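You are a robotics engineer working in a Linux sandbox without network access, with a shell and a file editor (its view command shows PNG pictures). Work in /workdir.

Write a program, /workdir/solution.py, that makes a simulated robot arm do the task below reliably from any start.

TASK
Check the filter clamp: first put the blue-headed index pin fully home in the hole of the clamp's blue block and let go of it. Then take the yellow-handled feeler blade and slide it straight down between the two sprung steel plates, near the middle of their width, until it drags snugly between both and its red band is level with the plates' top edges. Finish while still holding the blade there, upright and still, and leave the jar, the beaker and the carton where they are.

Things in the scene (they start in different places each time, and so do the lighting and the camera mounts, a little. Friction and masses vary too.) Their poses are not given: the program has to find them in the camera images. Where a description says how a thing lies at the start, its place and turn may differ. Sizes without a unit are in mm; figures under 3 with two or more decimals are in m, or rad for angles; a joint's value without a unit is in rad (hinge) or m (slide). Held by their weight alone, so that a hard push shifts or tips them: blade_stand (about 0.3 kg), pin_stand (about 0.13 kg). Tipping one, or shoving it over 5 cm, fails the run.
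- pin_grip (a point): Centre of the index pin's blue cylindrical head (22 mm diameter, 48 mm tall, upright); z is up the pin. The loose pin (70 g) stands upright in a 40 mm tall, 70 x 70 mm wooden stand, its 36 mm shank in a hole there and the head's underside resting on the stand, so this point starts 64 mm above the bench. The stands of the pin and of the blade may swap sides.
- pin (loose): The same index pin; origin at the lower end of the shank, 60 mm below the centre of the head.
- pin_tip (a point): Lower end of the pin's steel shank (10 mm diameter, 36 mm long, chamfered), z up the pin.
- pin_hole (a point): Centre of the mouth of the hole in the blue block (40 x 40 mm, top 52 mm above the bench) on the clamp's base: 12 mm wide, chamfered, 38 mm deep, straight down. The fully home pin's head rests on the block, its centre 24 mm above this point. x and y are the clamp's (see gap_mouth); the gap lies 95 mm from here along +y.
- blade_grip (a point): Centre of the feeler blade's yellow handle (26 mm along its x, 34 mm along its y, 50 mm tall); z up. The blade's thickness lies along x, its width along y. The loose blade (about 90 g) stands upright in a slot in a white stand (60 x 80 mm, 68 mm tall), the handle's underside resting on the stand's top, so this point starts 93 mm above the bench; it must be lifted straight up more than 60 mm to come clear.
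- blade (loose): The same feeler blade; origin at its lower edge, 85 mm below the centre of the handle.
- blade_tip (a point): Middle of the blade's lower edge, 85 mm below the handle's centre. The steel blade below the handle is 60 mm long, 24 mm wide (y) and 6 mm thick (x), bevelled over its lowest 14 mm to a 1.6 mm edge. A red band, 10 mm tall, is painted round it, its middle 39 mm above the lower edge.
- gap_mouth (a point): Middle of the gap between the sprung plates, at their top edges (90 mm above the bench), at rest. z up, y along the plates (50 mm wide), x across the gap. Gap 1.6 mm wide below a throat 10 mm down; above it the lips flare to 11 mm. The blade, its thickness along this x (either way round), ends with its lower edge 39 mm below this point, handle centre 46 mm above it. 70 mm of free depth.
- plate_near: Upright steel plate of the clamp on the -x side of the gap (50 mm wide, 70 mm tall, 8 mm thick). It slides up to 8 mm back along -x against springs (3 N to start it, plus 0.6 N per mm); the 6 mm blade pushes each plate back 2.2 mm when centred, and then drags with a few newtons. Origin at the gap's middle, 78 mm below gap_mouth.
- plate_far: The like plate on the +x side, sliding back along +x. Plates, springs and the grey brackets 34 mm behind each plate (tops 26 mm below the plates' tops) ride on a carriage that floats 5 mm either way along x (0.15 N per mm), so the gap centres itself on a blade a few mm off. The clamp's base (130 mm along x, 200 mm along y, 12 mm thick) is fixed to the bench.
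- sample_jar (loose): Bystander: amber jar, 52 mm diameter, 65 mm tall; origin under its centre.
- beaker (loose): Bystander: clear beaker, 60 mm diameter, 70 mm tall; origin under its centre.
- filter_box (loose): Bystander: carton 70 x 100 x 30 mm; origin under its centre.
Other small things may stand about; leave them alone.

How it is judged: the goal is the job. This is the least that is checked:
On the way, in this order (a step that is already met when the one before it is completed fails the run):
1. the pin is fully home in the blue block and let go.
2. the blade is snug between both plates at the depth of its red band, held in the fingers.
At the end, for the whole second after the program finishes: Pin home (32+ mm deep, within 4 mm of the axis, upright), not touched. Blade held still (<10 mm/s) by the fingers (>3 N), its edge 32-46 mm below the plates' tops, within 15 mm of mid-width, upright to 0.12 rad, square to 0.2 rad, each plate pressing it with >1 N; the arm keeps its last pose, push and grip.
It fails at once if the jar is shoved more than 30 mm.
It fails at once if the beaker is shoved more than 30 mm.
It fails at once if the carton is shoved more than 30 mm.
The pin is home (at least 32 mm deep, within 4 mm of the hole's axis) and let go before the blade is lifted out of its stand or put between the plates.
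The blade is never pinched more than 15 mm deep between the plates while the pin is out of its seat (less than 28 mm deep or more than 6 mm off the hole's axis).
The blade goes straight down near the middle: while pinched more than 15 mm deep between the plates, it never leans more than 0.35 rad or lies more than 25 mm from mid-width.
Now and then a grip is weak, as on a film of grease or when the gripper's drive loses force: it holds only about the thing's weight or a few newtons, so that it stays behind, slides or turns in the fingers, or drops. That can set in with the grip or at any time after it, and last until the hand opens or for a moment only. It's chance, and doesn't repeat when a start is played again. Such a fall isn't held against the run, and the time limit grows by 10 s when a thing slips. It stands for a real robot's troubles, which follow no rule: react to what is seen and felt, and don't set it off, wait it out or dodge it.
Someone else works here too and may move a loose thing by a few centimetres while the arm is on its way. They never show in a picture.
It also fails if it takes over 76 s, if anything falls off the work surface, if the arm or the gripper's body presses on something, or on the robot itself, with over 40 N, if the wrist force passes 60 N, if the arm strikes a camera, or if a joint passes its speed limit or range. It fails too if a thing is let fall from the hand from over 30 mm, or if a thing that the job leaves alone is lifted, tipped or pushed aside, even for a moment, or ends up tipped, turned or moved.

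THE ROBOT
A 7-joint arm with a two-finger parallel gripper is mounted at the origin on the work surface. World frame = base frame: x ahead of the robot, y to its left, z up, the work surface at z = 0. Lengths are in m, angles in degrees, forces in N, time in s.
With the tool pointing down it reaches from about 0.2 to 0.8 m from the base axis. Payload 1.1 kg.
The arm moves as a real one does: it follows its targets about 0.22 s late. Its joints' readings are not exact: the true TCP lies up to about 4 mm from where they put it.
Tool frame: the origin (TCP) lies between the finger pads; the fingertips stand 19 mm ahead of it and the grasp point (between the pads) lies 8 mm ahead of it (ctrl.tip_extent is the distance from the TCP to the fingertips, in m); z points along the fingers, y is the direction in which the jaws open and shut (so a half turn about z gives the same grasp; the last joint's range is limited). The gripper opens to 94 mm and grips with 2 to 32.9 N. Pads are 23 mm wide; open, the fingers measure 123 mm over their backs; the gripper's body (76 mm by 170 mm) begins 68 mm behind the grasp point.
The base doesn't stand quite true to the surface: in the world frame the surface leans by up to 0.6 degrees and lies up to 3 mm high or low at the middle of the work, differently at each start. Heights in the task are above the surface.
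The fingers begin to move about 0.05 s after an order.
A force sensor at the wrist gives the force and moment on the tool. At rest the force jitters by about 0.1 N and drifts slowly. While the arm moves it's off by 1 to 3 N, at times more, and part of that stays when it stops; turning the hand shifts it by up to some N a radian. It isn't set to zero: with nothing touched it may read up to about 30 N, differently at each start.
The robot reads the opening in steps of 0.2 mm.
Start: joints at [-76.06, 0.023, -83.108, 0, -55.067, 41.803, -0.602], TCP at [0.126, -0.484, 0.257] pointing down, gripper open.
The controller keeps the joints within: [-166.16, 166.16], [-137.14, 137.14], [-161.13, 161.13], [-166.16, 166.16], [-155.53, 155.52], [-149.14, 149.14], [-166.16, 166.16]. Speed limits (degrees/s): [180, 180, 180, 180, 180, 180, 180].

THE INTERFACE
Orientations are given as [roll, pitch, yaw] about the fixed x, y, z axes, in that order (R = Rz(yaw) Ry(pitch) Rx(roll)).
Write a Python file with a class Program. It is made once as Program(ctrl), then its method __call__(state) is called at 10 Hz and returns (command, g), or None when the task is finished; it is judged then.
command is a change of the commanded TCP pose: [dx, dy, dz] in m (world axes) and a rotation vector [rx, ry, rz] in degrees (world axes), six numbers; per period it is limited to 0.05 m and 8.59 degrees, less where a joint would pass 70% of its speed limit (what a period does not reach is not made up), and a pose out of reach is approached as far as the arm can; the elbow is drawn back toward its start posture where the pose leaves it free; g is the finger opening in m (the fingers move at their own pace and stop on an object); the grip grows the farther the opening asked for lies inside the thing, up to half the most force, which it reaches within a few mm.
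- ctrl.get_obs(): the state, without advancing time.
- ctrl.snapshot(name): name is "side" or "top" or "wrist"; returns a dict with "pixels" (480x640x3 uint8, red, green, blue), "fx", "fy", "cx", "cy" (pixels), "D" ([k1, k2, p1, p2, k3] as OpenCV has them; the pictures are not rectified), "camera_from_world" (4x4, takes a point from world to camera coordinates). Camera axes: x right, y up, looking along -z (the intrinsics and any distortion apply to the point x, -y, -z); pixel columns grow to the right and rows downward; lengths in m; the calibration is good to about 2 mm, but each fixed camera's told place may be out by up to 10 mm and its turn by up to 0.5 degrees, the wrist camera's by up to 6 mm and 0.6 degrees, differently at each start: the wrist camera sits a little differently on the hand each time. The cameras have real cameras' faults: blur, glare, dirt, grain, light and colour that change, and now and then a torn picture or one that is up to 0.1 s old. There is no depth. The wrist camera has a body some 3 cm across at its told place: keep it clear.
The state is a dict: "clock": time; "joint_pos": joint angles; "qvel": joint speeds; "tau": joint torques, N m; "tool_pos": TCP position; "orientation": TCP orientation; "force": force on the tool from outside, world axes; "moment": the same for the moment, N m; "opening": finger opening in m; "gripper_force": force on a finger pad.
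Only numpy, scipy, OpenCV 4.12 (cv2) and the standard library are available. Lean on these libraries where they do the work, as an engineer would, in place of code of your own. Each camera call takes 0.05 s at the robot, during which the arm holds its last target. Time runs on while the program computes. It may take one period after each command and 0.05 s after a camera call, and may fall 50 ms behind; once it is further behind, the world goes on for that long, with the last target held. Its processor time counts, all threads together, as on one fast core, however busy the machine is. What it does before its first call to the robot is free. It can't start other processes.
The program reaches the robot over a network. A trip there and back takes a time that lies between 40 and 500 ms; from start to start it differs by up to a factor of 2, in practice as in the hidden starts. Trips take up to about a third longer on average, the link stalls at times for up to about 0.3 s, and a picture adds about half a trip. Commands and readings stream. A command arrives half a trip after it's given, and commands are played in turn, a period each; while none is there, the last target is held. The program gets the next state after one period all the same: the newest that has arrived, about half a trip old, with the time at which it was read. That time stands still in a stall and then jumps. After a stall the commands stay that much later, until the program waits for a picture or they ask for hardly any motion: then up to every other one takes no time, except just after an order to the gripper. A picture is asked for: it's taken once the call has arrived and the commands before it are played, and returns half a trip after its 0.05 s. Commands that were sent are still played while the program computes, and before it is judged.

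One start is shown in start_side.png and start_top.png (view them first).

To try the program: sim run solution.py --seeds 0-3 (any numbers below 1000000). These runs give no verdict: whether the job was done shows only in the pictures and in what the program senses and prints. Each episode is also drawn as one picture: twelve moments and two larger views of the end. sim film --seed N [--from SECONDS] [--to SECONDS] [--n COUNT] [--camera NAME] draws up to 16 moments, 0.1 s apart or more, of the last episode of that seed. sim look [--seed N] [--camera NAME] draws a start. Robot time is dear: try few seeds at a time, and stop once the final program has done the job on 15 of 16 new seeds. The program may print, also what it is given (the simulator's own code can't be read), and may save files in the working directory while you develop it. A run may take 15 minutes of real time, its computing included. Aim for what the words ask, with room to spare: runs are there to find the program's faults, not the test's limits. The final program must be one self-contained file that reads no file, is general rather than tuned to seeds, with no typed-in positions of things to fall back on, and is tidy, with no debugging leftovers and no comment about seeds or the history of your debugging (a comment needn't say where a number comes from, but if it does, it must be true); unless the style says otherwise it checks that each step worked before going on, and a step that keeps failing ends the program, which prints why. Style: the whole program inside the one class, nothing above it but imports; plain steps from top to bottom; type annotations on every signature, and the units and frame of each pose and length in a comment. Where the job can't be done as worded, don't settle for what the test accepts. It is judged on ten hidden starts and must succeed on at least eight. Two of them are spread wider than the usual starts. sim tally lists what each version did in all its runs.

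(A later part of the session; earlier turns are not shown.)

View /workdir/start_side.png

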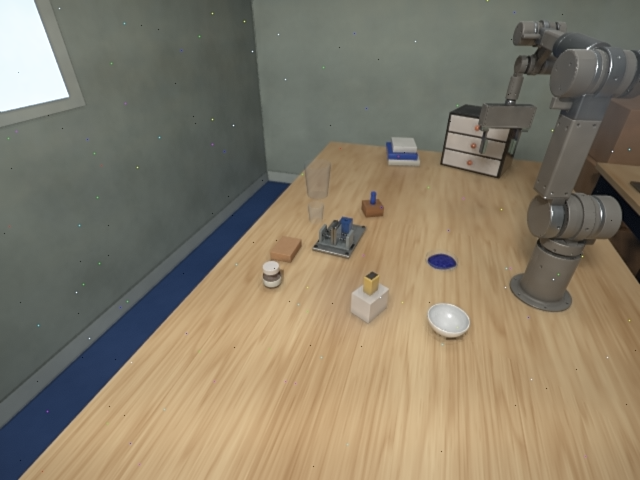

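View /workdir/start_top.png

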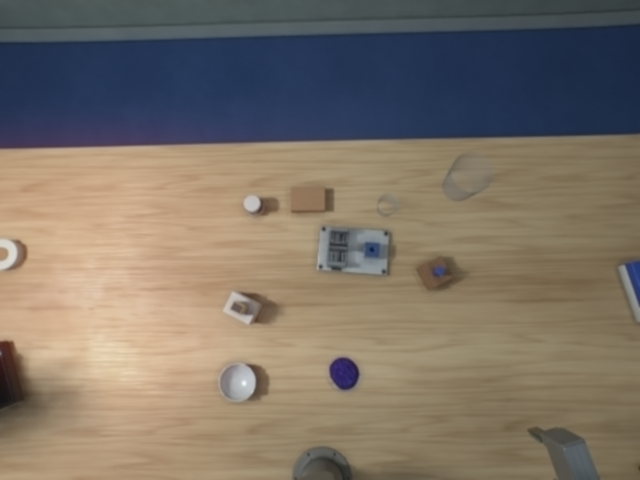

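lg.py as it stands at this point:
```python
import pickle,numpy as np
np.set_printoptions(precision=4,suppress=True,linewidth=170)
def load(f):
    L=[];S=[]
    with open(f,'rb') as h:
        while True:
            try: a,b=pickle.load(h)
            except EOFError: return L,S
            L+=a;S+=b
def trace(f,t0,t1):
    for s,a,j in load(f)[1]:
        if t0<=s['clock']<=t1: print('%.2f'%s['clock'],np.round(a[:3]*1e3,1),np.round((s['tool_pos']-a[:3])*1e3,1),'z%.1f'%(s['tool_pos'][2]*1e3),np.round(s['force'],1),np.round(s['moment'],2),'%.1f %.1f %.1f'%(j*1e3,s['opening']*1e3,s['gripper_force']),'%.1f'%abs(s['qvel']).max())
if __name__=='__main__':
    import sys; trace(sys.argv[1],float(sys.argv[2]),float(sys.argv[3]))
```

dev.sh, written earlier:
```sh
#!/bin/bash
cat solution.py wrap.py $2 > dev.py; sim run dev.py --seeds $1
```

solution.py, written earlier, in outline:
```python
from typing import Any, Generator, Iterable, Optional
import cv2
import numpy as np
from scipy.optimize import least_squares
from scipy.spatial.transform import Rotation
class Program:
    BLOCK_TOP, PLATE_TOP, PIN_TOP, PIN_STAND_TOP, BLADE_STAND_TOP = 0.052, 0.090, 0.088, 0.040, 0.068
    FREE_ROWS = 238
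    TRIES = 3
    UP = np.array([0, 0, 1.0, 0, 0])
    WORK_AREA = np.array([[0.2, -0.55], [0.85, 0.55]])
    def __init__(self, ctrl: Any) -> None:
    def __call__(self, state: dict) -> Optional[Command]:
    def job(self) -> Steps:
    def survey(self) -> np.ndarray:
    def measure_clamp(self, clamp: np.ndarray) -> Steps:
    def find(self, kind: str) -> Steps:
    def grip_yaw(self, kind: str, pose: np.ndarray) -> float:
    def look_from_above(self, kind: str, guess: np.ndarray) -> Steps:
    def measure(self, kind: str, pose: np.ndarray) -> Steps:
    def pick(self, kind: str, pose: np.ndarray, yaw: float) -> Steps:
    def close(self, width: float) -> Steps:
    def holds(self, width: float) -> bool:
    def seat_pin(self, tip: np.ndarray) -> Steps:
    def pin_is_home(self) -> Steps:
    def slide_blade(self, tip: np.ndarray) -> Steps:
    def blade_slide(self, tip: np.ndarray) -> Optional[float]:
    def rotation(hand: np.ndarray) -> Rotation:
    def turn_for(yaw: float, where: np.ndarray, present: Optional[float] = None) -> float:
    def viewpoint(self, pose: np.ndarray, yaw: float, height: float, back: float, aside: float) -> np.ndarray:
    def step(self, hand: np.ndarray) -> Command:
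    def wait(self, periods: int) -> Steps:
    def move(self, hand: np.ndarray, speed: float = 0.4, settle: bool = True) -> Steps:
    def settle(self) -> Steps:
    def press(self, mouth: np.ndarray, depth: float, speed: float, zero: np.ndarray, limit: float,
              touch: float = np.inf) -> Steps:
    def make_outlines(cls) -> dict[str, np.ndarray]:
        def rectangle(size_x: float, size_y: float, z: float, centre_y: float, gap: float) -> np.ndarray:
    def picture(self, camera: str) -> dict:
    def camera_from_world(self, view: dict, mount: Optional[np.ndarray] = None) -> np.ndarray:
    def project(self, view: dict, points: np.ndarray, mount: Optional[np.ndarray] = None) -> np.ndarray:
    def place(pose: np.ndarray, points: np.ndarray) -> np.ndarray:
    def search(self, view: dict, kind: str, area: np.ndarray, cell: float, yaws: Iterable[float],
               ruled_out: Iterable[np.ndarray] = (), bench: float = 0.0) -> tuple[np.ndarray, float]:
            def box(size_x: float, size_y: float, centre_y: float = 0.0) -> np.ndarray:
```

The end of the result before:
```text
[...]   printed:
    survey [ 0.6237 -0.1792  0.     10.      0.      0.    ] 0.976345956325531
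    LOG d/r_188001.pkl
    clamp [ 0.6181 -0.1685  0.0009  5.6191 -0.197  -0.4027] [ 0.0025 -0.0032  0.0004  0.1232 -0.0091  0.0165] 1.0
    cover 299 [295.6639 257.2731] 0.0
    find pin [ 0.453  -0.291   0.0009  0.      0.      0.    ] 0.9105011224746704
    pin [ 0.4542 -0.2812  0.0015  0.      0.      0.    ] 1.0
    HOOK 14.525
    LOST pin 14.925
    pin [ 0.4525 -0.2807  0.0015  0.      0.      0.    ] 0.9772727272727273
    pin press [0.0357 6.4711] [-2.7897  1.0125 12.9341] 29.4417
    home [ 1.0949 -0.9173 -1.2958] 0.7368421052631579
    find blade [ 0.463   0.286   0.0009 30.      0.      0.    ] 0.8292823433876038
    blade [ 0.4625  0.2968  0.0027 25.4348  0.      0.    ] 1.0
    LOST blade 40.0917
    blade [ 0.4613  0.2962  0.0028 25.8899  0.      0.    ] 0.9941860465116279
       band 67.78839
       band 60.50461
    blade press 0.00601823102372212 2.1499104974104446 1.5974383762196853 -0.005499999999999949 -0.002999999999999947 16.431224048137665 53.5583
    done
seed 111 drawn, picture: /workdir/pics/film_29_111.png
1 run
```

```bash
cd /workdir; python3 lg.py d/r_188001.pkl 37.5 40.3 | awk 'NR%2==0'; cat > t5.py <<'E'
from lg import *; import glob
from solution import Program
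class C:
    def snapshot(s,n): return s.q
for f in sorted(glob.glob('d/r_*')):
    L,S=load(f); c=C(); P=Program(c); c.q=L[0][1]; v=P.picture('top')
    cl,_=P.search(v,'clamp',P.WORK_AREA,.005,range(-40,40,10)); p,_=P.search(v,'pin',P.WORK_AREA,.003,[0],[cl]); b,sb=P.search(v,'blade',P.WORK_AREA,.003,range(-90,90,15),[cl])
    _,s2=P.search(v,'blade',P.WORK_AREA,.003,range(-90,90,15),[cl,b])
    gp=[a for s,a,j in S if abs(j-.012)<1e-6]; gb=[a for s,a,j in S if abs(j-.016)<1e-6]
    print(f[4:10],np.round(1e3*(gp[0][:2]-p[:2])),np.round(1e3*(gb[0][:2]-b[:2])),np.round(1e3*(gp[-1][:2]-cl[:2])),round(sb,2),round(s2,2),'j7',[round(k([s['joint_pos'][6] for s,a,j in S])) for k in (min,max)])
E
python3 t5.py
```

```text
37.70 [462.5 296.8 108.7] [ 0.2 -0.3  1.3] z110.0 [ 2.8 -2.7  0.6] [ 0.05  0.04 -0.02] 16.0 56.1 0.0 0.1
37.89 [462.5 296.8 108.7] [ 0.1 -0.4  1. ] z109.7 [ 2.7 -2.8  0.7] [ 0.06  0.05 -0.01] 16.0 38.8 0.0 0.1
38.09 [462.5 296.8 110. ] [ 0.2 -0.4 -0.4] z109.6 [ 2.7 -2.9  1. ] [ 0.04  0.05 -0.02] 16.0 25.9 16.4 0.2
38.29 [462.5 296.8 116.7] [ 0.2 -0.4 -7.1] z109.6 [ 3.  -2.8  0.8] [ 0.05  0.05 -0.01] 16.0 25.9 4.5 0.1
38.49 [462.5 296.8 120.7] [  0.2  -0.4 -11.1] z109.6 [ 2.7 -2.8  0.7] [ 0.05  0.05 -0.01] 16.0 25.9 4.5 0.1
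38.69 [462.5 296.8 134.4] [ -1.2  -1.2 -24.7] z109.8 [ 3.5 -2.2 -0. ] [ 0.15 -0.14 -0.02] 16.0 25.9 4.5 3.0
38.89 [462.5 296.8 161.9] [ -1.5  -1.4 -45. ] z116.9 [ 2.6 -2.8 -0.2] [ 0.05  0.07 -0.02] 16.0 25.9 4.5 3.3
39.08 [462.5 296.8 189.4] [ -0.7  -0.9 -58.4] z131.0 [ 2.2 -3.   0.6] [ 0.05  0.06 -0.01] 16.0 25.9 4.5 7.4
39.29 [462.5 296.8 216.9] [  0.4  -0.2 -59.6] z157.3 [ 2.8 -4.  -0.7] [ 0.05  0.05 -0.02] 16.0 16.5 0.0 10.8
39.49 [462.5 296.8 230.7] [  0.4  -0.2 -46.3] z184.3 [ 3.5 -3.   0.8] [ 0.05  0.05 -0.01] 16.0 16.1 0.0 12.0
39.70 [462.5 296.8 230.7] [  0.5  -0.1 -18.9] z211.8 [ 3.1 -3.2  0.9] [ 0.05  0.05 -0.01] 16.0 16.1 0.0 11.3
39.88 [462.5 296.8 230.7] [ 0.5 -0.1 -3.9] z226.7 [ 2.  -2.4  0.4] [ 0.05  0.05 -0.02] 16.0 16.1 0.0 4.3
40.09 [462.5 296.8 230.7] [ 0.  -0.5 -0.3] z230.4 [ 2.7 -2.9  0.6] [ 0.05  0.05 -0.02] 60.0 16.1 0.0 0.7
40.29 [462.5 296.8 230.7] [-0.  -0.5  0.4] z231.1 [ 2.9 -2.8  0.5] [ 0.05  0.05 -0.01] 60.0 16.3 0.0 0.4
178850 [ 9. -8.] [10. -6.] [10. -8.] 0.79 0.64 j7 [-93, 65]
178851 [11.  2.] [14. 12.] [7. 7.] 0.82 0.67 j7 [-74, 72]
178852 [-2.  0.] [1. 5.] [3. 4.] 0.8 0.64 j7 [-71, 83]
181515 [-7. -6.] [-10.  -9.] [-9. -7.] 0.81 0.68 j7 [-80, 90]
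181516 [ -2. -21.] [  3. -16.] [  0. -13.] 0.72 0.69 j7 [-81, 88]
181517 [3. 5.] [-1. -5.] [ 2. -1.] 0.82 0.65 j7 [-88, 80]
181521 [ 2. 11.] [ 6. 15.] [ 6. 12.] 0.82 0.62 j7 [-46, 119]
182113 [ 8. -9.] [8. 0.] [ 9. -5.] 0.86 0.65 j7 [-74, 76]
182130 [-11. -14.] [-10. -19.] [-12. -17.] 0.85 0.65 j7 [-79, 91]
182152 [4. 0.] [-2.  6.] [1. 6.] 0.81 0.67 j7 [-80, 118]
182378 [ 1. 10.] [-2.  6.] [-2. 12.] 0.87 0.67 j7 [-94, 78]
184199 [ 1. 10.] [-0. 11.] [-6. 11.] 0.83 0.64 j7 [-97, 102]
184200 [16. -2.] [16.  3.] [21.  3.] 0.87 0.63 j7 [-65, 103]
184206 [ 3. 11.] [ 5. 14.] [ 6. 12.] 0.87 0.66 j7 [-84, 70]
184207 [-1.  7.] [-1.  5.] [4. 4.] 0.85 0.68 j7 [-74, 94]
184749 [ -2. -11.] [  2. -11.] [  1. -11.] 0.82 0.74 j7 [-77, 86]
184772 [-10.  -6.] [-10.  -4.] [-8. -3.] 0.84 0.71 j7 [-76, 96]
184778 [8. 9.] [ 9. 12.] [6. 9.] 0.83 0.68 j7 [-85, 61]
184817 [ 4. -1.] [ 3. -6.] [ 6. -1.] 0.82 0.65 j7 [-92, 77]
185330 [ 5. -7.] [ 3. -9.] [  2. -13.] 0.82 0.66 j7 [-96, 82]
185334 [ 5. -9.] [  6. -11.] [ 2. -6.] 0.86 0.64 j7 [-83, 93]
185348 [ 5. -3.] [ 4. -6.] [ 2. -1.] 0.82 0.67 j7 [-72, 101]
185557 [  0. -12.] [  0. -12.] [-3. -9.] 0.87 0.66 j7 [-75, 76]
187150 [-10.  -6.] [-9. -2.] [-8. -3.] 0.84 0.71 j7 [-76, 96]
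188001 [ 1. 10.] [-1. 11.] [-6. 11.] 0.83 0.64 j7 [-97, 103]
```

```bash
cd /workdir; cat > t6.py <<'E'
from lg import *; import glob,cv2
from solution import Program
class C:
    def snapshot(s,n): return s.q
A=np.array([[.27,-.55],[.78,.55]])
ref=load('d/r_178850.pkl')[0][0][1]
for q in [load(f)[0][0][1] for f in sorted(glob.glob('d/r_*'))[:23]]+[{**ref,'pixels':cv2.imread(f'top/{s}.png')[...,::-1]} for s in range(10,46)]:
    c=C(); P=Program(c); c.q=q; v=P.picture('top')
    cl,_=P.search(v,'clamp',A,.005,range(-40,40,10)); b,sb=P.search(v,'blade',A,.003,range(-90,90,15),[cl])
    b2,s2=P.search(v,'blade',A,.003,range(-90,90,15),[cl,b])
    if sb-s2<.14: print(round(sb,2),round(s2,2),b2[:2],b2[:2]-cl[:2],b2[:2]-b[:2])
E
python3 t6.py
```

```text
0.81 0.68 [ 0.77  -0.119] [0.3137 0.0252] [0.264 0.177]
0.72 0.69 [ 0.74  -0.185] [ 0.0713 -0.1758] [ 0.114 -0.429]
0.82 0.7 [ 0.779 -0.203] [ 0.2161 -0.156 ] [ 0.222 -0.435]
0.84 0.71 [ 0.779 -0.227] [ 0.339 -0.207] [ 0.327 -0.063]
0.83 0.7 [ 0.689 -0.233] [ 0.2061 -0.271 ] [ 0.123 -0.486]
0.83 0.72 [ 0.689 -0.218] [ 0.129 -0.123] [ 0.249 -0.039]
0.79 0.7 [ 0.752 -0.131] [ 0.1691 -0.134 ] [ 0.276 -0.435]
0.85 0.73 [ 0.725 -0.182] [ 0.285 -0.132] [ 0.285 -0.408]
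0.81 0.68 [ 0.746 -0.179] [ 0.1223 -0.0748] [ 0.207 -0.414]
0.83 0.69 [ 0.695 -0.161] [ 0.115 -0.041] [0.198 0.183]
0.75 0.63 [ 0.758 -0.152] [ 0.2393 -0.1678] [0.243 0.21 ]
```

```bash
cd /workdir; cp solution.py v1.py; cat > solution.py <<'E'
from typing import Any, Generator, Iterable, Optional

import cv2
import numpy as np
from scipy.optimize import least_squares
from scipy.spatial.transform import Rotation


class Program:
    """Seats the index pin in the clamp's block, then slides the feeler blade between the sprung plates.

    Lengths are in m, angles in degrees, forces in N, speeds in m/s, unless a comment says otherwise.
    hand:  [x, y, z, yaw] of the TCP in the world frame, with the fingers pointing straight down.
    pose:  [x, y, z, yaw, pitch, roll] of a thing in the world frame. Its origin lies on the bench: under the
           hole for the clamp, under the middle of the stand for the pin and the blade.
    tip:   [x, y, z] of the held thing's lower end in the tool frame.
    mount: [x, y, z, rotation vector] correction to the wrist camera's told pose, in the camera's frame.
    depth: how far the tip is below the mouth of the hole or of the gap, along world -z.

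    The steps are generators, which yield one command for each control period.
    """

    Command = tuple[np.ndarray, float]
    Steps = Generator[Command, None, Any]

    BLOCK_TOP = 0.052  # m above the bench
    PIN_TOP = 0.088  # m above the bench, with the pin in its stand
    BLADE_STAND_TOP = 0.068  # m above the bench
    GAP_MOUTH = np.array([0.0, 0.095, 0.090])  # m, clamp frame
    THROAT_DEPTH = 0.010  # m, depth at which the plates begin to pinch
    BAND_DEPTH = 0.039  # m, depth at which the red band is level with the plates' tops
    BEVEL = 0.014  # m, length of the blade's bevel
    WIDTH = {"pin": 0.022, "blade": 0.026}  # m, between the jaws
    TIP_HEIGHT = {"pin": 0.004, "blade": 0.008}  # m above the bench, in the stand
    GRIP_HEIGHT = {"pin": 0.072, "blade": 0.106}  # m above the bench, TCP when gripping
    CARRY_HEIGHT = 0.130  # m above the bench, tip when carried
    STAND_AREA = np.array([[0.27, -0.55], [0.80, 0.55]])  # m, world x and y: corners of the area searched
    CLEAR_ROWS = 238  # wrist picture rows that the hand does not cover
    UP = np.array([0.0, 0.0, 1.0, 0.0])  # hand change for 1 m upward
    TRIES = 3

    def __init__(self, ctrl: Any) -> None:
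        self.ctrl = ctrl
        self.state: dict = {}
        self.aim = np.zeros(4)  # hand last commanded
        self.turned = Rotation.identity()  # tool orientation last commanded, world frame
        self.jaws = 0.06  # m, finger opening commanded
        self.overview: dict = {}  # top camera's picture of the start
        self.overview_error = np.zeros(6)  # pose change from the top camera's clamp to the wrist camera's
        self.clamp = np.zeros(6)  # pose
        self.mount = np.zeros(6)
        self.band_shift = 0.0  # m along tool x: off-centre grip that keeps the red band in the wrist picture
        self.outlines = self.make_outlines()
        self.steps = self.job()

    def __call__(self, state: dict) -> Optional[Command]:
        self.state = state
        try:
            return next(self.steps, None)
        except RuntimeError as reason:
            print(f"Stopped: {reason}.")
            return None

    # ---- The job ----

    def job(self) -> Steps:
        self.start_from_reading(180.0)
        yield from self.measure_clamp(self.survey())

        tip = yield from self.take("pin")
        yield from self.seat_pin(tip)
        yield from self.check_pin_home()

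        tip = yield from self.take("blade")
        yield from self.slide_blade(tip)
        print("Done: the pin is home and the blade is held snug at its red band.")

    def survey(self) -> np.ndarray:
        """Returns the clamp's rough pose from the top camera."""
        for _ in range(self.TRIES):
            self.overview = self.picture("top")
            clamp, score = self.search(self.overview, "clamp", self.STAND_AREA, 0.005, range(-180, 180, 10))
            if score > 0.75:
                return clamp
        raise RuntimeError("the top camera does not see the clamp")

    def measure_clamp(self, rough: np.ndarray) -> Steps:
        """Views the block with the hand turned three ways, which fixes both the clamp and the camera's mount."""
        yaw = self.easy_yaw(rough[3], rough)
        for _ in range(self.TRIES):
            views, poses = [], []
            for turn, height in ((-65, 0.22), (0, 0.17), (65, 0.20)):  # degrees; m, TCP above the bench
                yield from self.move(self.hand_near(rough, yaw + turn, height, 0.06, 0.014))
                view, pose = self.look("clamp", rough)
                if pose is not None:
                    views.append(view)
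                    poses.append(pose)
            if len(views) < 2:
                continue
            clamp, mount, share = self.fit(views, "clamp", np.mean(poses, 0), calibrate=True)
            if share > 0.7:
                self.clamp, self.mount = clamp, mount
                self.overview_error[:3] = clamp[:3] - rough[:3]
                self.band_shift = self.shift_to_see_band(views)
                return
        raise RuntimeError("the wrist camera cannot measure the clamp")

    def take(self, kind: str) -> Steps:
        """Finds the pin or the blade and lifts it out of its stand. Returns its tip."""
        yaws = [0] if kind == "pin" else range(-90, 90, 15)
        ruled_out = [self.clamp]
        for _ in range(self.TRIES):
            guess, _ = self.search(self.overview, kind, self.STAND_AREA, 0.003, yaws, ruled_out)
            pose = yield from self.measure(kind, guess + self.overview_error)
            if pose is not None:
                break
            ruled_out.append(guess)
        else:
            raise RuntimeError(f"the {kind} is not to be found")

        for _ in range(self.TRIES):
            tip = yield from self.pick(kind, pose)
            if tip is not None:
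                return tip
            print(f"The {kind} slipped from the fingers; looking for it again.")
            pose = yield from self.measure(kind, pose)
            if pose is None:
                raise RuntimeError(f"the {kind} fell and is no longer upright in its stand")
        raise RuntimeError(f"the {kind} keeps slipping from the fingers")

    def measure(self, kind: str, guess: np.ndarray) -> Steps:
        """Returns the pose from a far and a near wrist picture that agree, or None if the thing is not there."""
        height, back = (0.14, 0.04) if kind == "pin" else (0.17, 0.06)  # m, near view: see hand_near
        for _ in range(self.TRIES):
            for rise in (0.05, 0.14):  # m above the near view
                yield from self.move(self.hand_near(guess, self.grip_yaw(kind, guess), height + rise, 0.07, 0.04))
                far, first = self.look(kind, guess)
                if first is not None:
                    break
            else:
                return None
            yield from self.move(self.hand_near(first, self.grip_yaw(kind, first), height, back, -0.005))
            near, second = self.look(kind, first)
            guess = first if second is None else second
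            if second is not None and np.linalg.norm(second[:2] - first[:2]) < 0.004:
                pose, _, share = self.fit([far, near], kind, second)
                if share > 0.55:
                    return pose
        return None

    def pick(self, kind: str, pose: np.ndarray) -> Steps:
        """Grips the thing and lifts it straight up. Returns its tip, or None if the hand came up empty."""
        shift = self.band_shift if kind == "blade" else 0.0
        grip = self.hand_near(pose, self.grip_yaw(kind, pose), self.GRIP_HEIGHT[kind], shift, 0.0)
        self.jaws = self.WIDTH[kind] + 0.03
        yield from self.move(grip + 0.055 * self.UP, settle=False)
        yield from self.move(grip, speed=0.1)
        yield from self.close(kind)
        tip = self.rotation(grip).inv().apply(pose[:3] + [0, 0, self.TIP_HEIGHT[kind]] - self.state["tool_pos"])
        tip[1] = 0.0  # the jaws centre what they grip

        lifted = grip + (self.CARRY_HEIGHT - self.TIP_HEIGHT[kind]) * self.UP
        if self.holds(kind):
            yield from self.move(grip + 0.012 * self.UP, speed=0.04, settle=False)
            yield from self.move(lifted, speed=0.15)
            if self.holds(kind):
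                return tip
        yield from self.open(0.06)
        yield from self.move(lifted, speed=0.2, settle=False)
        return None

    def seat_pin(self, tip: np.ndarray) -> Steps:
        """Lowers the pin into the hole until its head rests on the block, lets go and backs away."""
        mouth = self.hand_for(tip, self.place(self.clamp, np.array([0, 0, self.BLOCK_TOP])), self.aim[3])
        yield from self.move(np.r_[mouth[:2], self.aim[2:]], settle=False)
        yield from self.move(mouth + 0.02 * self.UP, speed=0.2)

        for shift in ((0, 0), (4, 0), (-4, 0), (0, 4), (0, -4), (8, 0), (-8, 0)):  # mm, tool x and y
            spot = mouth + np.r_[self.rotation(mouth).apply([*shift, 0]) / 1000, 0]
            if any(shift):
                print("The pin met the block's top; trying a little to the side.")
                yield from self.move(self.aim + 0.008 * self.UP, speed=0.05, settle=False)
                yield from self.move(np.r_[spot[:2], self.aim[2:]])
            zero = self.state["force"]
            for depth, speed in ((0.004, 0.025), (0.031, 0.04), (0.043, 0.008)):  # into the mouth, down, home
                felt = yield from self.press("pin", spot, depth, speed, zero, limit=5.0)
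                if felt[-1, 1] > 5.0:
                    break
            if felt[-1, 0] > 0.010 or not self.holds("pin"):
                break
        else:
            raise RuntimeError("the pin does not enter the hole")

        yield from self.open(0.045)
        yield from self.move(mouth + 0.04 * self.UP, speed=0.2, settle=False)

    def check_pin_home(self) -> Steps:
        """Seen at a slant, the pin's top lies over the hole only if it is both in the hole and fully down."""
        for aside in (0.11, -0.08, 0.09):  # m, tool y
            yield from self.move(self.hand_near(self.clamp, self.aim[3], 0.19, 0.06, aside))
            view = self.picture("wrist")
            home = self.fit([view], "clamp", self.clamp)[0]
            home[2] += 0.012  # m, the block is this much taller than the pin's stand
            pin, _, share = self.fit([view], "pin", home)
            if share > 0.5 and np.linalg.norm(pin[:2] - home[:2]) < 0.003:
                return
        raise RuntimeError("the pin is not home in the block")

    def slide_blade(self, tip: np.ndarray) -> Steps:
        """Slides the blade down to its band; if it slips in the fingers, grips it afresh and starts over."""
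        gap = self.place(self.clamp, self.GAP_MOUTH)
        mouth = self.hand_for(tip, gap, self.easy_yaw(self.clamp[3] + 90, gap, self.aim[3]))
        yield from self.move(mouth + 0.035 * self.UP)

        for _ in range(self.TRIES):
            depth = 0.022  # m, where a blade that fell into the gap is sought
            if self.holds("blade"):
                snug, depth = yield from self.insert_blade(mouth, tip)
                if snug:
                    return
            print("The blade slipped in the fingers; gripping it afresh.")
            # Jaws that are still round the handle open only a little, so that the blade cannot topple.
            yield from self.open(0.036 if self.holds("blade") else 0.056)
            yield from self.move(mouth - depth * self.UP, speed=0.06)
            yield from self.close("blade")
            if not self.holds("blade"):
                raise RuntimeError("the blade fell and is not standing between the plates")
            yield from self.move(mouth + 0.025 * self.UP, speed=0.08)
        raise RuntimeError("the blade keeps slipping in the fingers")

    def insert_blade(self, mouth: np.ndarray, tip: np.ndarray) -> Steps:
        """Feels for the throat and goes on to the band. Returns whether that worked, and the blade's depth."""
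        before = self.blade_slide(tip)
        zero = self.state["force"]
        entry = yield from self.press("blade", mouth, 0.022, 0.03, zero, limit=15.0, touch=1.3)
        if not self.holds("blade"):
            return False, 0.022
        pinched = len(entry) > 3 and entry[-3:, 1].min() > 1.3
        throat = entry[-4:-2, 0].mean() if pinched else self.THROAT_DEPTH
        depth = throat + self.BAND_DEPTH - self.THROAT_DEPTH + 0.001  # the arm stops about 1 mm short
        felt = np.vstack([entry[-3:], (yield from self.press("blade", mouth, depth, 0.02, zero, limit=15.0))])
        if felt[:, 1].max() > 15.0:
            raise RuntimeError("something blocks the blade")

        after = self.blade_slide(tip)
        # A band that has left the picture went up behind the hand: the blade stuck near the throat.
        slid = 0.0 if before is None else 0.019 if after is None else after - before
        # Once the bevel is through, the push eases from wedging the plates apart to a plain drag.
        wedging = np.median(felt[felt[:, 0] < max(throat, felt[0, 0]) + self.BEVEL, 1])
        drag = np.median(felt[-4:, 1])
        snug = abs(slid) < 0.004 and 0.3 < drag < 0.95 * wedging and self.state["gripper_force"] > 10
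        return snug, self.BAND_DEPTH - np.clip(slid, 0.0, 0.019)

    # ---- Hand poses ----

    @staticmethod
    def rotation(hand: np.ndarray) -> Rotation:
        return Rotation.from_euler("xyz", [180, 0, hand[3]], degrees=True)

    @staticmethod
    def easy_yaw(yaw: float, where: np.ndarray, present: Optional[float] = None) -> float:
        """Adds half turns to yaw so that the last joint stays near mid-range at where (m, world x and y)."""
        middle = 180 + np.degrees(np.arctan2(where[1], where[0]))
        wanted = middle if present is None else (middle + present) / 2
        return wanted + (yaw - wanted + 90) % 180 - 90

    def grip_yaw(self, kind: str, pose: np.ndarray) -> float:
        """The pin is gripped along the clamp's y, the blade across its thickness."""
        return self.easy_yaw(self.clamp[3] if kind == "pin" else pose[3] + 90, pose, self.aim[3])

    def hand_near(self, pose: np.ndarray, yaw: float, height: float, back: float, aside: float) -> np.ndarray:
        """The hand at height over a thing, moved back along tool x (away from the camera) and aside along tool y."""
        hand = np.r_[pose[:3] + [0, 0, height], yaw]
        hand[:3] += self.rotation(hand).apply([back, aside, 0])
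        return hand

    def hand_for(self, tip: np.ndarray, point: np.ndarray, yaw: float) -> np.ndarray:
        """The hand that puts the tip at point (m, world frame)."""
        hand = np.r_[point, yaw]
        hand[:3] -= self.rotation(hand).apply(tip)
        return hand

    # ---- Motion ----

    def start_from_reading(self, near_yaw: float) -> None:
        """Takes the arm's reading as the pose last commanded."""
        yaw = near_yaw + (self.state["orientation"][2] - near_yaw + 180) % 360 - 180
        self.aim = np.r_[self.state["tool_pos"], yaw]
        self.turned = Rotation.from_euler("xyz", self.state["orientation"], degrees=True)

    def step(self, hand: np.ndarray) -> Command:
        turn = (self.rotation(hand) * self.turned.inv()).as_rotvec(degrees=True)
        command = np.r_[hand[:3] - self.aim[:3], turn]
        self.aim, self.turned = hand.copy(), self.rotation(hand)
        return command, self.jaws

    def wait(self, periods: int) -> Steps:
        for _ in range(periods):
            yield self.step(self.aim)

    def move(self, hand: np.ndarray, speed: float = 0.4, settle: bool = True) -> Steps:
        """Moves in a straight line. With settle, waits for the arm and makes up once for motion it left out."""
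        force = self.state["force"]
        for _ in range(2):
            start, change = self.aim, hand - self.aim
            swing = np.degrees(np.arctan2(hand[1], hand[0]) - np.arctan2(start[1], start[0]))
            seconds = max(np.linalg.norm(change[:3]) / speed, abs(change[3]) / 75, abs(change[3] - swing) / 85)
            shares = np.convolve(np.ones(int(seconds * 10) + 1), np.ones(3))
            for share in np.cumsum(shares) / shares.sum():
                yield self.step(start + share * change)
            if not settle or (yield from self.arrive()):
                return
            self.start_from_reading(hand[3])
            if np.linalg.norm(self.state["force"] - force) > 15.0:
                raise RuntimeError("the hand ran into something")

    def arrive(self) -> Steps:
        """Waits until the arm is still. Returns whether it is where it was sent."""
        yield from self.wait(3)
        for _ in range(17):
            reading = Rotation.from_euler("xyz", self.state["orientation"], degrees=True)
            if (np.abs(self.state["qvel"]).max() < 1.0
                    and np.linalg.norm(self.state["tool_pos"] - self.aim[:3]) < 0.0022
                    and (reading * self.turned.inv()).magnitude() < np.radians(1.0)):
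                return True
            yield from self.wait(1)
        return False

    def press(self, kind: str, mouth: np.ndarray, depth: float, speed: float, zero: np.ndarray, limit: float,
              touch: float = np.inf) -> Steps:
        """Lowers the held thing to depth below the hand mouth, giving way to sideways force.

        Ends early if the thing is lost, if the upward force (counted from zero, world axes) passes limit, or if
        it stays over touch for three readings. Returns the readings as rows of [depth, upward force].
        """
        felt, idle, clock = [], 0, None
        while idle < 7:
            position, force = self.state["tool_pos"], self.state["force"] - zero
            if self.state["clock"] != clock:
                clock = self.state["clock"]
                felt.append((mouth[2] - position[2], force[2]))
            hand = self.aim.copy()
            if force[2] > limit or not self.holds(kind):
                hand[2] = position[2] + 0.0005
                yield self.step(hand)
                yield from self.wait(3)
                break
            if len(felt) > 3 and all(push > touch for _, push in felt[-3:]):
                break
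            if position[2] > mouth[2]:
                hand[:2] += 0.08 * (mouth[:2] - position[:2])
            hand[:2] += 0.00005 * (force[:2] - np.clip(force[:2], -1.5, 1.5))  # m per N and period
            hand[2] = max(hand[2] - speed / 10, mouth[2] - depth)
            idle += hand[2] == self.aim[2]
            yield self.step(hand)
        return np.array(felt)

    def open(self, opening: float) -> Steps:
        self.jaws = opening
        yield from self.wait(4)

    def close(self, kind: str) -> Steps:
        self.jaws = self.WIDTH[kind] - 0.01
        yield from self.wait(4)
        for _ in range(12):
            if self.state["gripper_force"] > 12 or self.state["opening"] < self.WIDTH[kind] - 0.006:
                break
            yield from self.wait(1)
        yield from self.wait(1)

    def holds(self, kind: str) -> bool:
        return abs(self.state["opening"] - self.WIDTH[kind]) < 0.004

    # ---- Cameras ----

    def picture(self, camera: str) -> dict:
        """A snapshot, with its smoothed colour and its blueness (log of blue over red, which shadows leave alone)."""
        view = self.ctrl.snapshot(camera)
        pixels = view["pixels"][:self.CLEAR_ROWS] if camera == "wrist" else view["pixels"]
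        colour = cv2.GaussianBlur(np.float32(pixels), (0, 0), 1.0)
        return {**view, "camera": camera, "state": self.ctrl.get_obs(), "colour": colour,
                "blueness": np.log((colour[..., 2] + 8) / (colour[..., 0] + 8))}

    @staticmethod
    def camera_from_world(view: dict, mount: np.ndarray) -> np.ndarray:
        correction = np.eye(4)
        if view["camera"] == "wrist":
            correction[:3, :3], correction[:3, 3] = cv2.Rodrigues(np.radians(mount[3:]))[0], mount[:3]
        return correction @ view["camera_from_world"]

    def project(self, view: dict, points: np.ndarray, mount: np.ndarray) -> np.ndarray:
        """Pixels [column, row] of an array of points (m, world frame)."""
        transform = self.camera_from_world(view, mount)
        seen = (points @ transform[:3, :3].T + transform[:3, 3]) * [1, -1, -1]
        x, y = seen[..., 0] / seen[..., 2], seen[..., 1] / seen[..., 2]
        # Written out because cv2.projectPoints also builds a Jacobian, which is slow for a whole grid of points.
        k1, k2, p1, p2, k3 = view["D"]
        r = x * x + y * y
        radial = 1 + r * (k1 + r * (k2 + r * k3))
        x, y = x * radial + 2 * p1 * x * y + p2 * (r + 2 * x * x), y * radial + 2 * p2 * x * y + p1 * (r + 2 * y * y)
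        return np.stack([view["fx"] * x + view["cx"], view["fy"] * y + view["cy"]], -1)

    def project_held(self, view: dict, points: np.ndarray) -> np.ndarray:
        """Wrist pixels [column, row] of an array of points (m, tool frame)."""
        turn = Rotation.from_euler("xyz", view["state"]["orientation"], degrees=True).as_matrix()
        return self.project(view, points @ turn.T + view["state"]["tool_pos"], self.mount)

    @staticmethod
    def place(pose: np.ndarray, points: np.ndarray) -> np.ndarray:
        """Takes points (m) from a thing's frame to the world frame."""
        return Rotation.from_euler("zyx", pose[3:], degrees=True).apply(points) + pose[:3]

    # ---- Finding things ----

    def look(self, kind: str, guess: np.ndarray) -> tuple[dict, Optional[np.ndarray]]:
        """Returns a wrist picture and the pose of the thing near guess in it, or None for the pose."""
        area = guess[:2] + np.array([[-0.08], [0.08]])
        turns = {"clamp": range(-10, 11, 5), "pin": [0], "blade": range(-90, 90, 10)}[kind]
        shape, ruled_out = ("block", []) if kind == "clamp" else (kind, [self.clamp])
        for _ in range(2):
            view = self.picture("wrist")
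            rough, score = self.search(view, shape, area, 0.002, guess[3] + np.array(turns), ruled_out, guess[2])
            pose, _, share = self.fit([view], kind, rough)
            if score > 0.35 and share > 0.6:
                return view, pose
        return view, None

    def search(self, view: dict, shape: str, area: np.ndarray, cell: float, yaws: Iterable[float],
               ruled_out: Iterable[np.ndarray] = (), bench: float = 0.0) -> tuple[np.ndarray, float]:
        """Matches a shape against a plan view of the blueness. Returns the best pose and its correlation.

        area holds two corners (m, world x and y), cell is the plan's grid size, bench the bench's world z.
        """
        # m: height of the plan above the bench, half size of the template, its centre along the thing's y
        height, reach, centre = {"clamp": (0.02, 0.13, 0.05), "block": (self.BLOCK_TOP, 0.035, 0.0),
                                 "pin": (0.085, 0.035, 0.0), "blade": (self.BLADE_STAND_TOP, 0.055, 0.0)}[shape]
        x, y = np.meshgrid(*(np.arange(low - reach, high + reach, cell) for low, high in area.T), indexing="ij")
        pixels = np.float32(self.project(view, np.dstack([x, y, np.full_like(x, bench + height)]), self.mount))
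        plan = cv2.remap(view["blueness"], pixels, None, cv2.INTER_LINEAR, borderMode=cv2.BORDER_REPLICATE)
        margin = int(reach / cell)
        x, y = x[margin:-margin, margin:-margin], y[margin:-margin, margin:-margin]
        allowed = np.ones(x.shape, np.uint8)
        for pose in ruled_out:
            allowed[np.hypot(x - pose[0], y - pose[1]) < 0.05] = 0

        ahead, left = np.mgrid[-margin:margin + 1, -margin:margin + 1] * cell
        best = np.zeros(6), -1.0
        for yaw in yaws:
            cos, sin = np.cos(np.radians(yaw)), np.sin(np.radians(yaw))
            template = self.template(shape, cos * ahead + sin * left, cos * left - sin * ahead + centre)
            _, score, _, (j, i) = cv2.minMaxLoc(cv2.matchTemplate(plan, template, cv2.TM_CCOEFF_NORMED), allowed)
            if score > best[1]:
                best = np.array([x[i, j] + sin * centre, y[i, j] - cos * centre, bench, yaw, 0, 0]), score
        return best

    @staticmethod
    def template(shape: str, x: np.ndarray, y: np.ndarray) -> np.ndarray:
        """How much bluer than the bench a shape looks from above, on a grid x, y (m, the thing's frame)."""
        def box(size_x: float, size_y: float, centre_y: float = 0.0) -> np.ndarray:
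            return np.float32((abs(x) < size_x / 2) & (abs(y - centre_y) < size_y / 2))

        shapes = {"clamp": box(0.13, 0.2, 0.05) + box(0.04, 0.04), "block": box(0.04, 0.04),
                  "pin": np.float32(np.hypot(x, y) < 0.012), "blade": box(0.06, 0.08) - box(0.032, 0.04)}
        return cv2.GaussianBlur(shapes[shape], (0, 0), 1.0)

    # ---- Measuring things ----

    @classmethod
    def make_outlines(cls) -> dict[str, np.ndarray]:
        """Edges of the top faces, as rows of [point (m), outward direction] in each thing's frame."""
        def rectangle(size_x: float, size_y: float, centre_y: float, z: float, spacing: float) -> np.ndarray:
            along_x, along_y = (np.arange(0.004 - size / 2, size / 2 - 0.003, spacing) for size in (size_x, size_y))
            return np.array([(side * size_x / 2, centre_y + y, z, side, 0, 0) for side in (-1, 1) for y in along_y]
                            + [(x, centre_y + side * size_y / 2, z, 0, side, 0) for side in (-1, 1) for x in along_x])

        # The base's top face shows 0.6 mm inside its full size all round, and the carriage hides its +y half.
        base = rectangle(0.1288, 0.1988, 0.05, 0.012, 0.005)
        ring = np.array([(np.cos(angle), np.sin(angle), 0) for angle in np.radians(np.arange(0, 360, 10))])
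        return {"clamp": np.vstack([rectangle(0.04, 0.04, 0.0, cls.BLOCK_TOP, 0.002), base[base[:, 1] < 0.05]]),
                "pin": np.hstack([0.011 * ring + [0, 0, cls.PIN_TOP], ring]),
                "blade": rectangle(0.06, 0.08, 0.0, cls.BLADE_STAND_TOP, 0.003)}

    def find_edges(self, view: dict, kind: str, pose: np.ndarray, mount: np.ndarray,
                   reach: int) -> tuple[np.ndarray, np.ndarray, np.ndarray, int]:
        """Seeks the steepest fall of blue across the outline, within reach pixels of where it is expected.

        Returns the outline points found (m, the thing's frame), their pixels, their outward normals in the
        picture, and how many points should have been visible.
        """
        points, outward = np.hsplit(self.outlines[kind], 2)
        world = self.place(pose, points)
        pixels = self.project(view, world, mount)
        along = self.project(view, self.place(pose, points + 0.001 * np.cross([0, 0, 1], outward)), mount) - pixels
        normals = along[:, ::-1] * [-1, 1] / np.linalg.norm(along, axis=1, keepdims=True)
        offsets = np.arange(-reach - 3, reach + 3.1, 0.5)  # pixels
        lines = np.float32(pixels[:, None] + offsets[:, None] * normals[:, None])

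        red, _, blue = cv2.split(cv2.remap(view["colour"], lines, None, cv2.INTER_LINEAR))
        excess = blue - red * ((blue[:, -4:].sum(1) + 1) / (red[:, -4:].sum(1) + 1))[:, None]
        fall = excess[:, :-4] - excess[:, 4:]
        peak = fall[:, 1:-1].argmax(1) + 1
        inner, most, outer = (fall[np.arange(len(peak)), peak + i] for i in (-1, 0, 1))
        offset = offsets[peak + 2] + 0.25 * (inner - outer) / np.minimum(inner - 2 * most + outer, -1e-6)

        # Where the camera also sees the side face, the top face's edge is not a clean change of colour.
        eye = np.linalg.inv(self.camera_from_world(view, mount))[:3, 3]
        visible = ((eye - world) * (self.place(pose, points + outward) - world)).sum(1) < 0.002
        visible &= ((lines > 1) & (lines < np.array(view["colour"].shape[1::-1]) - 2)).all((1, 2))
        found = visible & (most > 3) & (most >= inner) & (most >= outer)
        return points[found], (pixels + offset[:, None] * normals)[found], normals[found], int(visible.sum())

    def fit(self, views: list[dict], kind: str, pose: np.ndarray,
            calibrate: bool = False) -> tuple[np.ndarray, np.ndarray, float]:
        """Fits a thing's outline to wrist pictures, and with calibrate the mount too.

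        Returns the pose, the mount and the share of the visible outline that matches to a pixel.
        """
        values = np.r_[pose, self.mount, 0.0]  # the last is how far blur widens the outline, in pixels
        prior = values.copy()
        spread = np.r_[0.02, 0.02, 0.004, 0.0 if kind == "pin" else 10.0, np.zeros(8), 2.0 if kind == "blade" else 0.5]
        if calibrate:
            prior[2] = 0.0
            spread[2:12] = 0.0025, 10.0, 0.4, 0.4, 0.003, 0.003, 0.003, 0.35, 0.35, 0.35
        free = spread > 0

        def misses() -> np.ndarray:
            return np.concatenate([
                ((self.project(view, self.place(values[:6], points), values[6:12]) - pixels) * normals).sum(1)
                for view, (points, pixels, normals, _) in zip(views, edges)]) + values[12]

        def residuals(scaled: np.ndarray) -> np.ndarray:
            values[free] = prior[free] + scaled * spread[free]
            miss = misses()
            return np.r_[miss / (1 + (5 * miss / reach) ** 2) ** 0.35, scaled]  # stray edges count for less

        for reach in (14, 7, 3, 3) if calibrate else (8, 3):
            edges = [self.find_edges(view, kind, values[:6], values[6:12], reach) for view in views]
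            best = least_squares(residuals, (values - prior)[free] / spread[free], method="lm", ftol=1e-3).x
            values[free] = prior[free] + best * spread[free]
        visible = max(sum(edge[3] for edge in edges), 0.4 * len(self.outlines[kind]))
        return values[:6], values[6:12], np.sum(abs(misses()) < 1.0) / visible

    def shift_to_see_band(self, views: list[dict]) -> float:
        """How far (m, tool x) the grip must be off centre for the band to show past the grey cover on the hand."""
        strips = np.log(np.float32([view["pixels"][215:340, 150:290] for view in views]).mean(2) + 8)
        blueness = strips[..., 2] - strips[..., 0]
        cover_row = 217 + np.median(blueness[:, 4:] - blueness[:, :-4], 0).argmax()
        band = np.array([[-0.012, 0, 0.064], [-0.013, 0, 0.064]])  # m, tool frame: its lower edge, and 1 mm aside
        row, shifted_row = self.project_held(views[-1], band)[:, 1]
        return float(np.clip(0.001 * (row + 12 - cover_row) / (row - shifted_row), 0.0, 0.0055))

    def blade_slide(self, tip: np.ndarray) -> Optional[float]:
        """How far (m) the blade has slid up in the fingers, going by the red band; None if no band is seen."""
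        view = self.picture("wrist")
        slides = np.arange(-0.06, 0.02, 0.0005)
        across = np.arange(-0.006, 0.0061, 0.0005)
        # m, tool frame: where the band's lower edge would be, on the blade's narrow side that faces the camera
        edge = tip + np.stack(np.broadcast_arrays(-0.012, across, -0.034 - slides[:, None]), -1)
        colour = cv2.GaussianBlur(np.float32(view["pixels"]), (0, 0), 1.2)
        pixels = np.float32(self.project_held(view, edge))
        red, green, blue = cv2.split(cv2.remap(colour, pixels, None, cv2.INTER_LINEAR))
        redness = np.sort(red - green - 1.5 * np.maximum(green - blue, 0))[:, -7:].mean(1)  # yellow does not count
        redness -= np.percentile(redness[:60], 25)
        peak = redness.argmax()
        pale = np.flatnonzero(redness[:peak] < redness[peak] / 2)
        return slides[pale[-1]] if redness[peak] > 6 and len(pale) else None
E
cat >> wrap.py <<'E'
    def fit(s,views,kind,pose,calibrate=False):
        r=super().fit(views,kind,pose,calibrate)
        if len(views)>1 or r[2]<.75: print('   fit',kind,len(views),r[0][:4],r[1] if calibrate else '',round(r[2],2),'t=%.1f'%s.state['clock'])
        elif kind=='pin' and abs(pose[:2]-s.clamp[:2]).max()<.01: print('   home',(r[0]-pose)[:2]*1e3,round(r[2],2))
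        return r
    def press(s,kind,mouth,depth,speed,zero,limit,touch=np.inf):
        f=yield from super().press(kind,mouth,depth,speed,zero,limit,touch)
        if kind=='blade':
            g=f[-5:] if touch<9 else f[::2]
            print('   blade',' '.join('%.0f:%.1f'%(d*1e3,p) for d,p in g),'grip %.1f'%s.state['gripper_force'],'t=%.1f'%s.state['clock'])
        elif depth>.04 or f[-1,1]>5: print('   pin %.1f mm %.1f N'%(f[-1,0]*1e3,f[-1,1]),'grip %.1f'%s.state['gripper_force'],'t=%.1f'%s.state['clock'])
        return f
    def blade_slide(s,tip):
        r=super().blade_slide(tip); print('   band',None if r is None else round(r*1e3,1),'shift %.1f'%(s.band_shift*1e3)); return r
    def arrive(s):
        r=yield from super().arrive()
        if not r: print('   NOT ARRIVED',s.aim,s.state['tool_pos'],s.state['orientation'],s.state['clock'])
        return r
E
cat > h_a.py <<'E'
# faults: stands seen 45 mm off, motion lost in the first move, pin aimed 7 mm off, beaker as first blade candidate
_P1=Program
class Program(_P1):
    n=0; fooled=False
    def __call__(s,st):
        r=super().__call__(st); s.n+=1
        if r is not None and s.n in (8,9): return r[0]*.5,r[1]
        return r
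    def search(s,view,shape,area,cell,yaws,ruled_out=(),bench=0.):
        p,sc=super().search(view,shape,area,cell,yaws,ruled_out,bench)
        if view['camera']=='top' and shape=='blade' and not s.fooled:
            s.fooled=True; p,sc=super().search(view,shape,area,cell,yaws,list(ruled_out)+[p],bench); print('FOOL',p); return p,sc
        if view['camera']=='top' and shape!='clamp': p[:2]+=[-.04,-.025] if shape=='pin' else [.02,-.045]
        return p,sc
    def seat_pin(s,tip): return (yield from super().seat_pin(tip+[.006,0,0]))
E
cat > h_b.py <<'E'
# faults: pin dropped above the hole, blade dropped above the gap
_P1=Program
class Program(_P1):
    k={}
    def __call__(s,st):
        r=super().__call__(st)
        if r is None: return r
        for j,y,z in ((.012,0,.135),(.016,.095,.222)):
            if abs(r[1]-j)<1e-6:
                if j not in s.k and np.linalg.norm(st['tool_pos'][:2]-s.place(s.clamp,np.array([0,y,0]))[:2])<.008 and s.aim[2]<s.clamp[2]+z: s.k[j]=0; print('HOOK',st['clock'])
                if s.k.get(j,9)<3: s.k[j]+=1; return r[0],j+.0125
        return r
E
./dev.sh 103 h_a.py; ./dev.sh 120-121 h_b.py
```

```text
seed 103: ran (49.78 s, 0.24 s of it while the program computed)
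  peaks (forces smoothed over 0.04 s; joint_speed as a share of its limit): {'wrist_N': 18.08, 'joint_speed': 0.43}
  printed:
    LOG d/r_191062.pkl
       NOT ARRIVED [  0.6457   0.0479   0.22   125.    ] [0.6184 0.0196 0.2228] [179.9997   0.0984 123.9231] 4.2917
       fit clamp 3 [ 0.6693 -0.023  -0.001  11.8322] [ 0.004  -0.0025 -0.0023 -0.2531 -0.2205 -0.0511] 1.0 t=9.6
       fit pin 2 [ 0.4397 -0.2191 -0.0038  0.    ]  0.88 t=13.4
       pin 1.1 mm 5.6 N grip 16.5 t=21.8
    The pin met the block's top; trying a little to the side.
       pin 37.0 mm 9.7 N grip 16.5 t=27.5
       home [ 0.3934 -0.4391] 0.89
    FOOL [ 0.74  -0.185  0.    75.     0.     0.   ]
       fit blade 1 [  0.753   -0.1971  -0.0016 145.611 ]  0.16 t=31.8
       fit blade 1 [  0.7531  -0.1972  -0.0017 145.4879]  0.17 t=31.8
       fit blade 1 [  0.7534  -0.197   -0.0013 142.7657]  0.23 t=34.0
       fit blade 1 [  0.7533  -0.1971  -0.0013 142.1692]  0.2 t=34.0
       fit blade 2 [ 0.6286  0.2279 -0.0006 26.5528]  0.86 t=38.1
       band 0.0 shift 0.0
       blade 6:0.4 8:0.2 11:1.4 13:2.3 16:3.0 grip 16.4 t=46.4
       blade 16:3.0 21:2.6 23:2.9 25:1.7 31:1.6 34:1.4 37:1.5 39:1.6 grip 16.4 t=48.0
       band 0.5 shift 0.0
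    Done: the pin is home and the blade is held snug at its red band.
seed 103 drawn, picture: /workdir/pics/film_30_103.png
1 run
seed 120: ran (37.57 s, 0.08 s of it while the program computed)
  peaks (forces smoothed over 0.04 s; joint_speed as a share of its limit): {'wrist_N': 3.05, 'joint_speed': 0.43}
  printed:
    LOG d/r_191806.pkl
       fit clamp 1 [ 0.6322 -0.0597 -0.0013  4.8982]  0.72 t=4.9
       fit clamp 1 [ 0.6311 -0.0594 -0.0004  4.754 ]  0.73 t=7.1
       fit clamp 3 [ 0.6316 -0.0609  0.0012  4.7686] [-0.0012  0.0002  0.002   0.0225 -0.0784 -0.0101] 0.91 t=7.1
       fit pin 2 [ 0.4961 -0.3209 -0.0046  0.    ]  1.0 t=10.7
    HOOK 17.45
       pin -6.3 mm 0.8 N grip 0.0 t=19.2
       fit clamp 1 [ 0.6301 -0.0586 -0.      4.6501]  0.58 t=21.4
       fit pin 1 [ 0.6291 -0.0593  0.0101  4.6501]  0.6 t=21.4
       fit blade 2 [ 0.6116  0.3427 -0.0064  4.0797]  1.0 t=25.3
       band 0.5 shift 0.0
    HOOK 32.125
       blade -36:1.1 -36:1.2 -34:1.2 -31:1.5 -29:1.2 grip 0.0 t=33.4
    The blade slipped in the fingers; gripping it afresh.
    Stopped: the blade fell and is not standing between the plates.
seed 121: ran (38.08 s, 0.05 s of it while the program computed)
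  peaks (forces smoothed over 0.04 s; joint_speed as a share of its limit): {'wrist_N': 3.69, 'joint_speed': 0.45}
  printed:
    LOG d/r_191805.pkl
       fit clamp 3 [ 0.4863 -0.0014  0.0019  2.5453] [ 0.005   0.0019  0.0035  0.0178 -0.0762 -0.004 ] 1.0 t=7.3
       fit pin 2 [ 0.6245  0.2322 -0.0001  0.    ]  1.0 t=11.1
    HOOK 18.1917
       pin -5.8 mm 0.4 N grip 0.0 t=20.1
       home [ 0.181  -0.0796] 1.0
       fit blade 2 [ 0.4885 -0.213  -0.0002  1.2082]  1.0 t=26.2
       band -1.5 shift 0.0
    HOOK 32.65
       blade -36:0.4 -36:0.6 -36:1.0 -35:1.3 -32:0.9 grip 0.0 t=34.0
    The blade slipped in the fingers; gripping it afresh.
    Stopped: the blade fell and is not standing between the plates.
seed 120 drawn, picture: /workdir/pics/film_32_120.png
seed 121 drawn, picture: /workdir/pics/film_32_121.png
2 run
```

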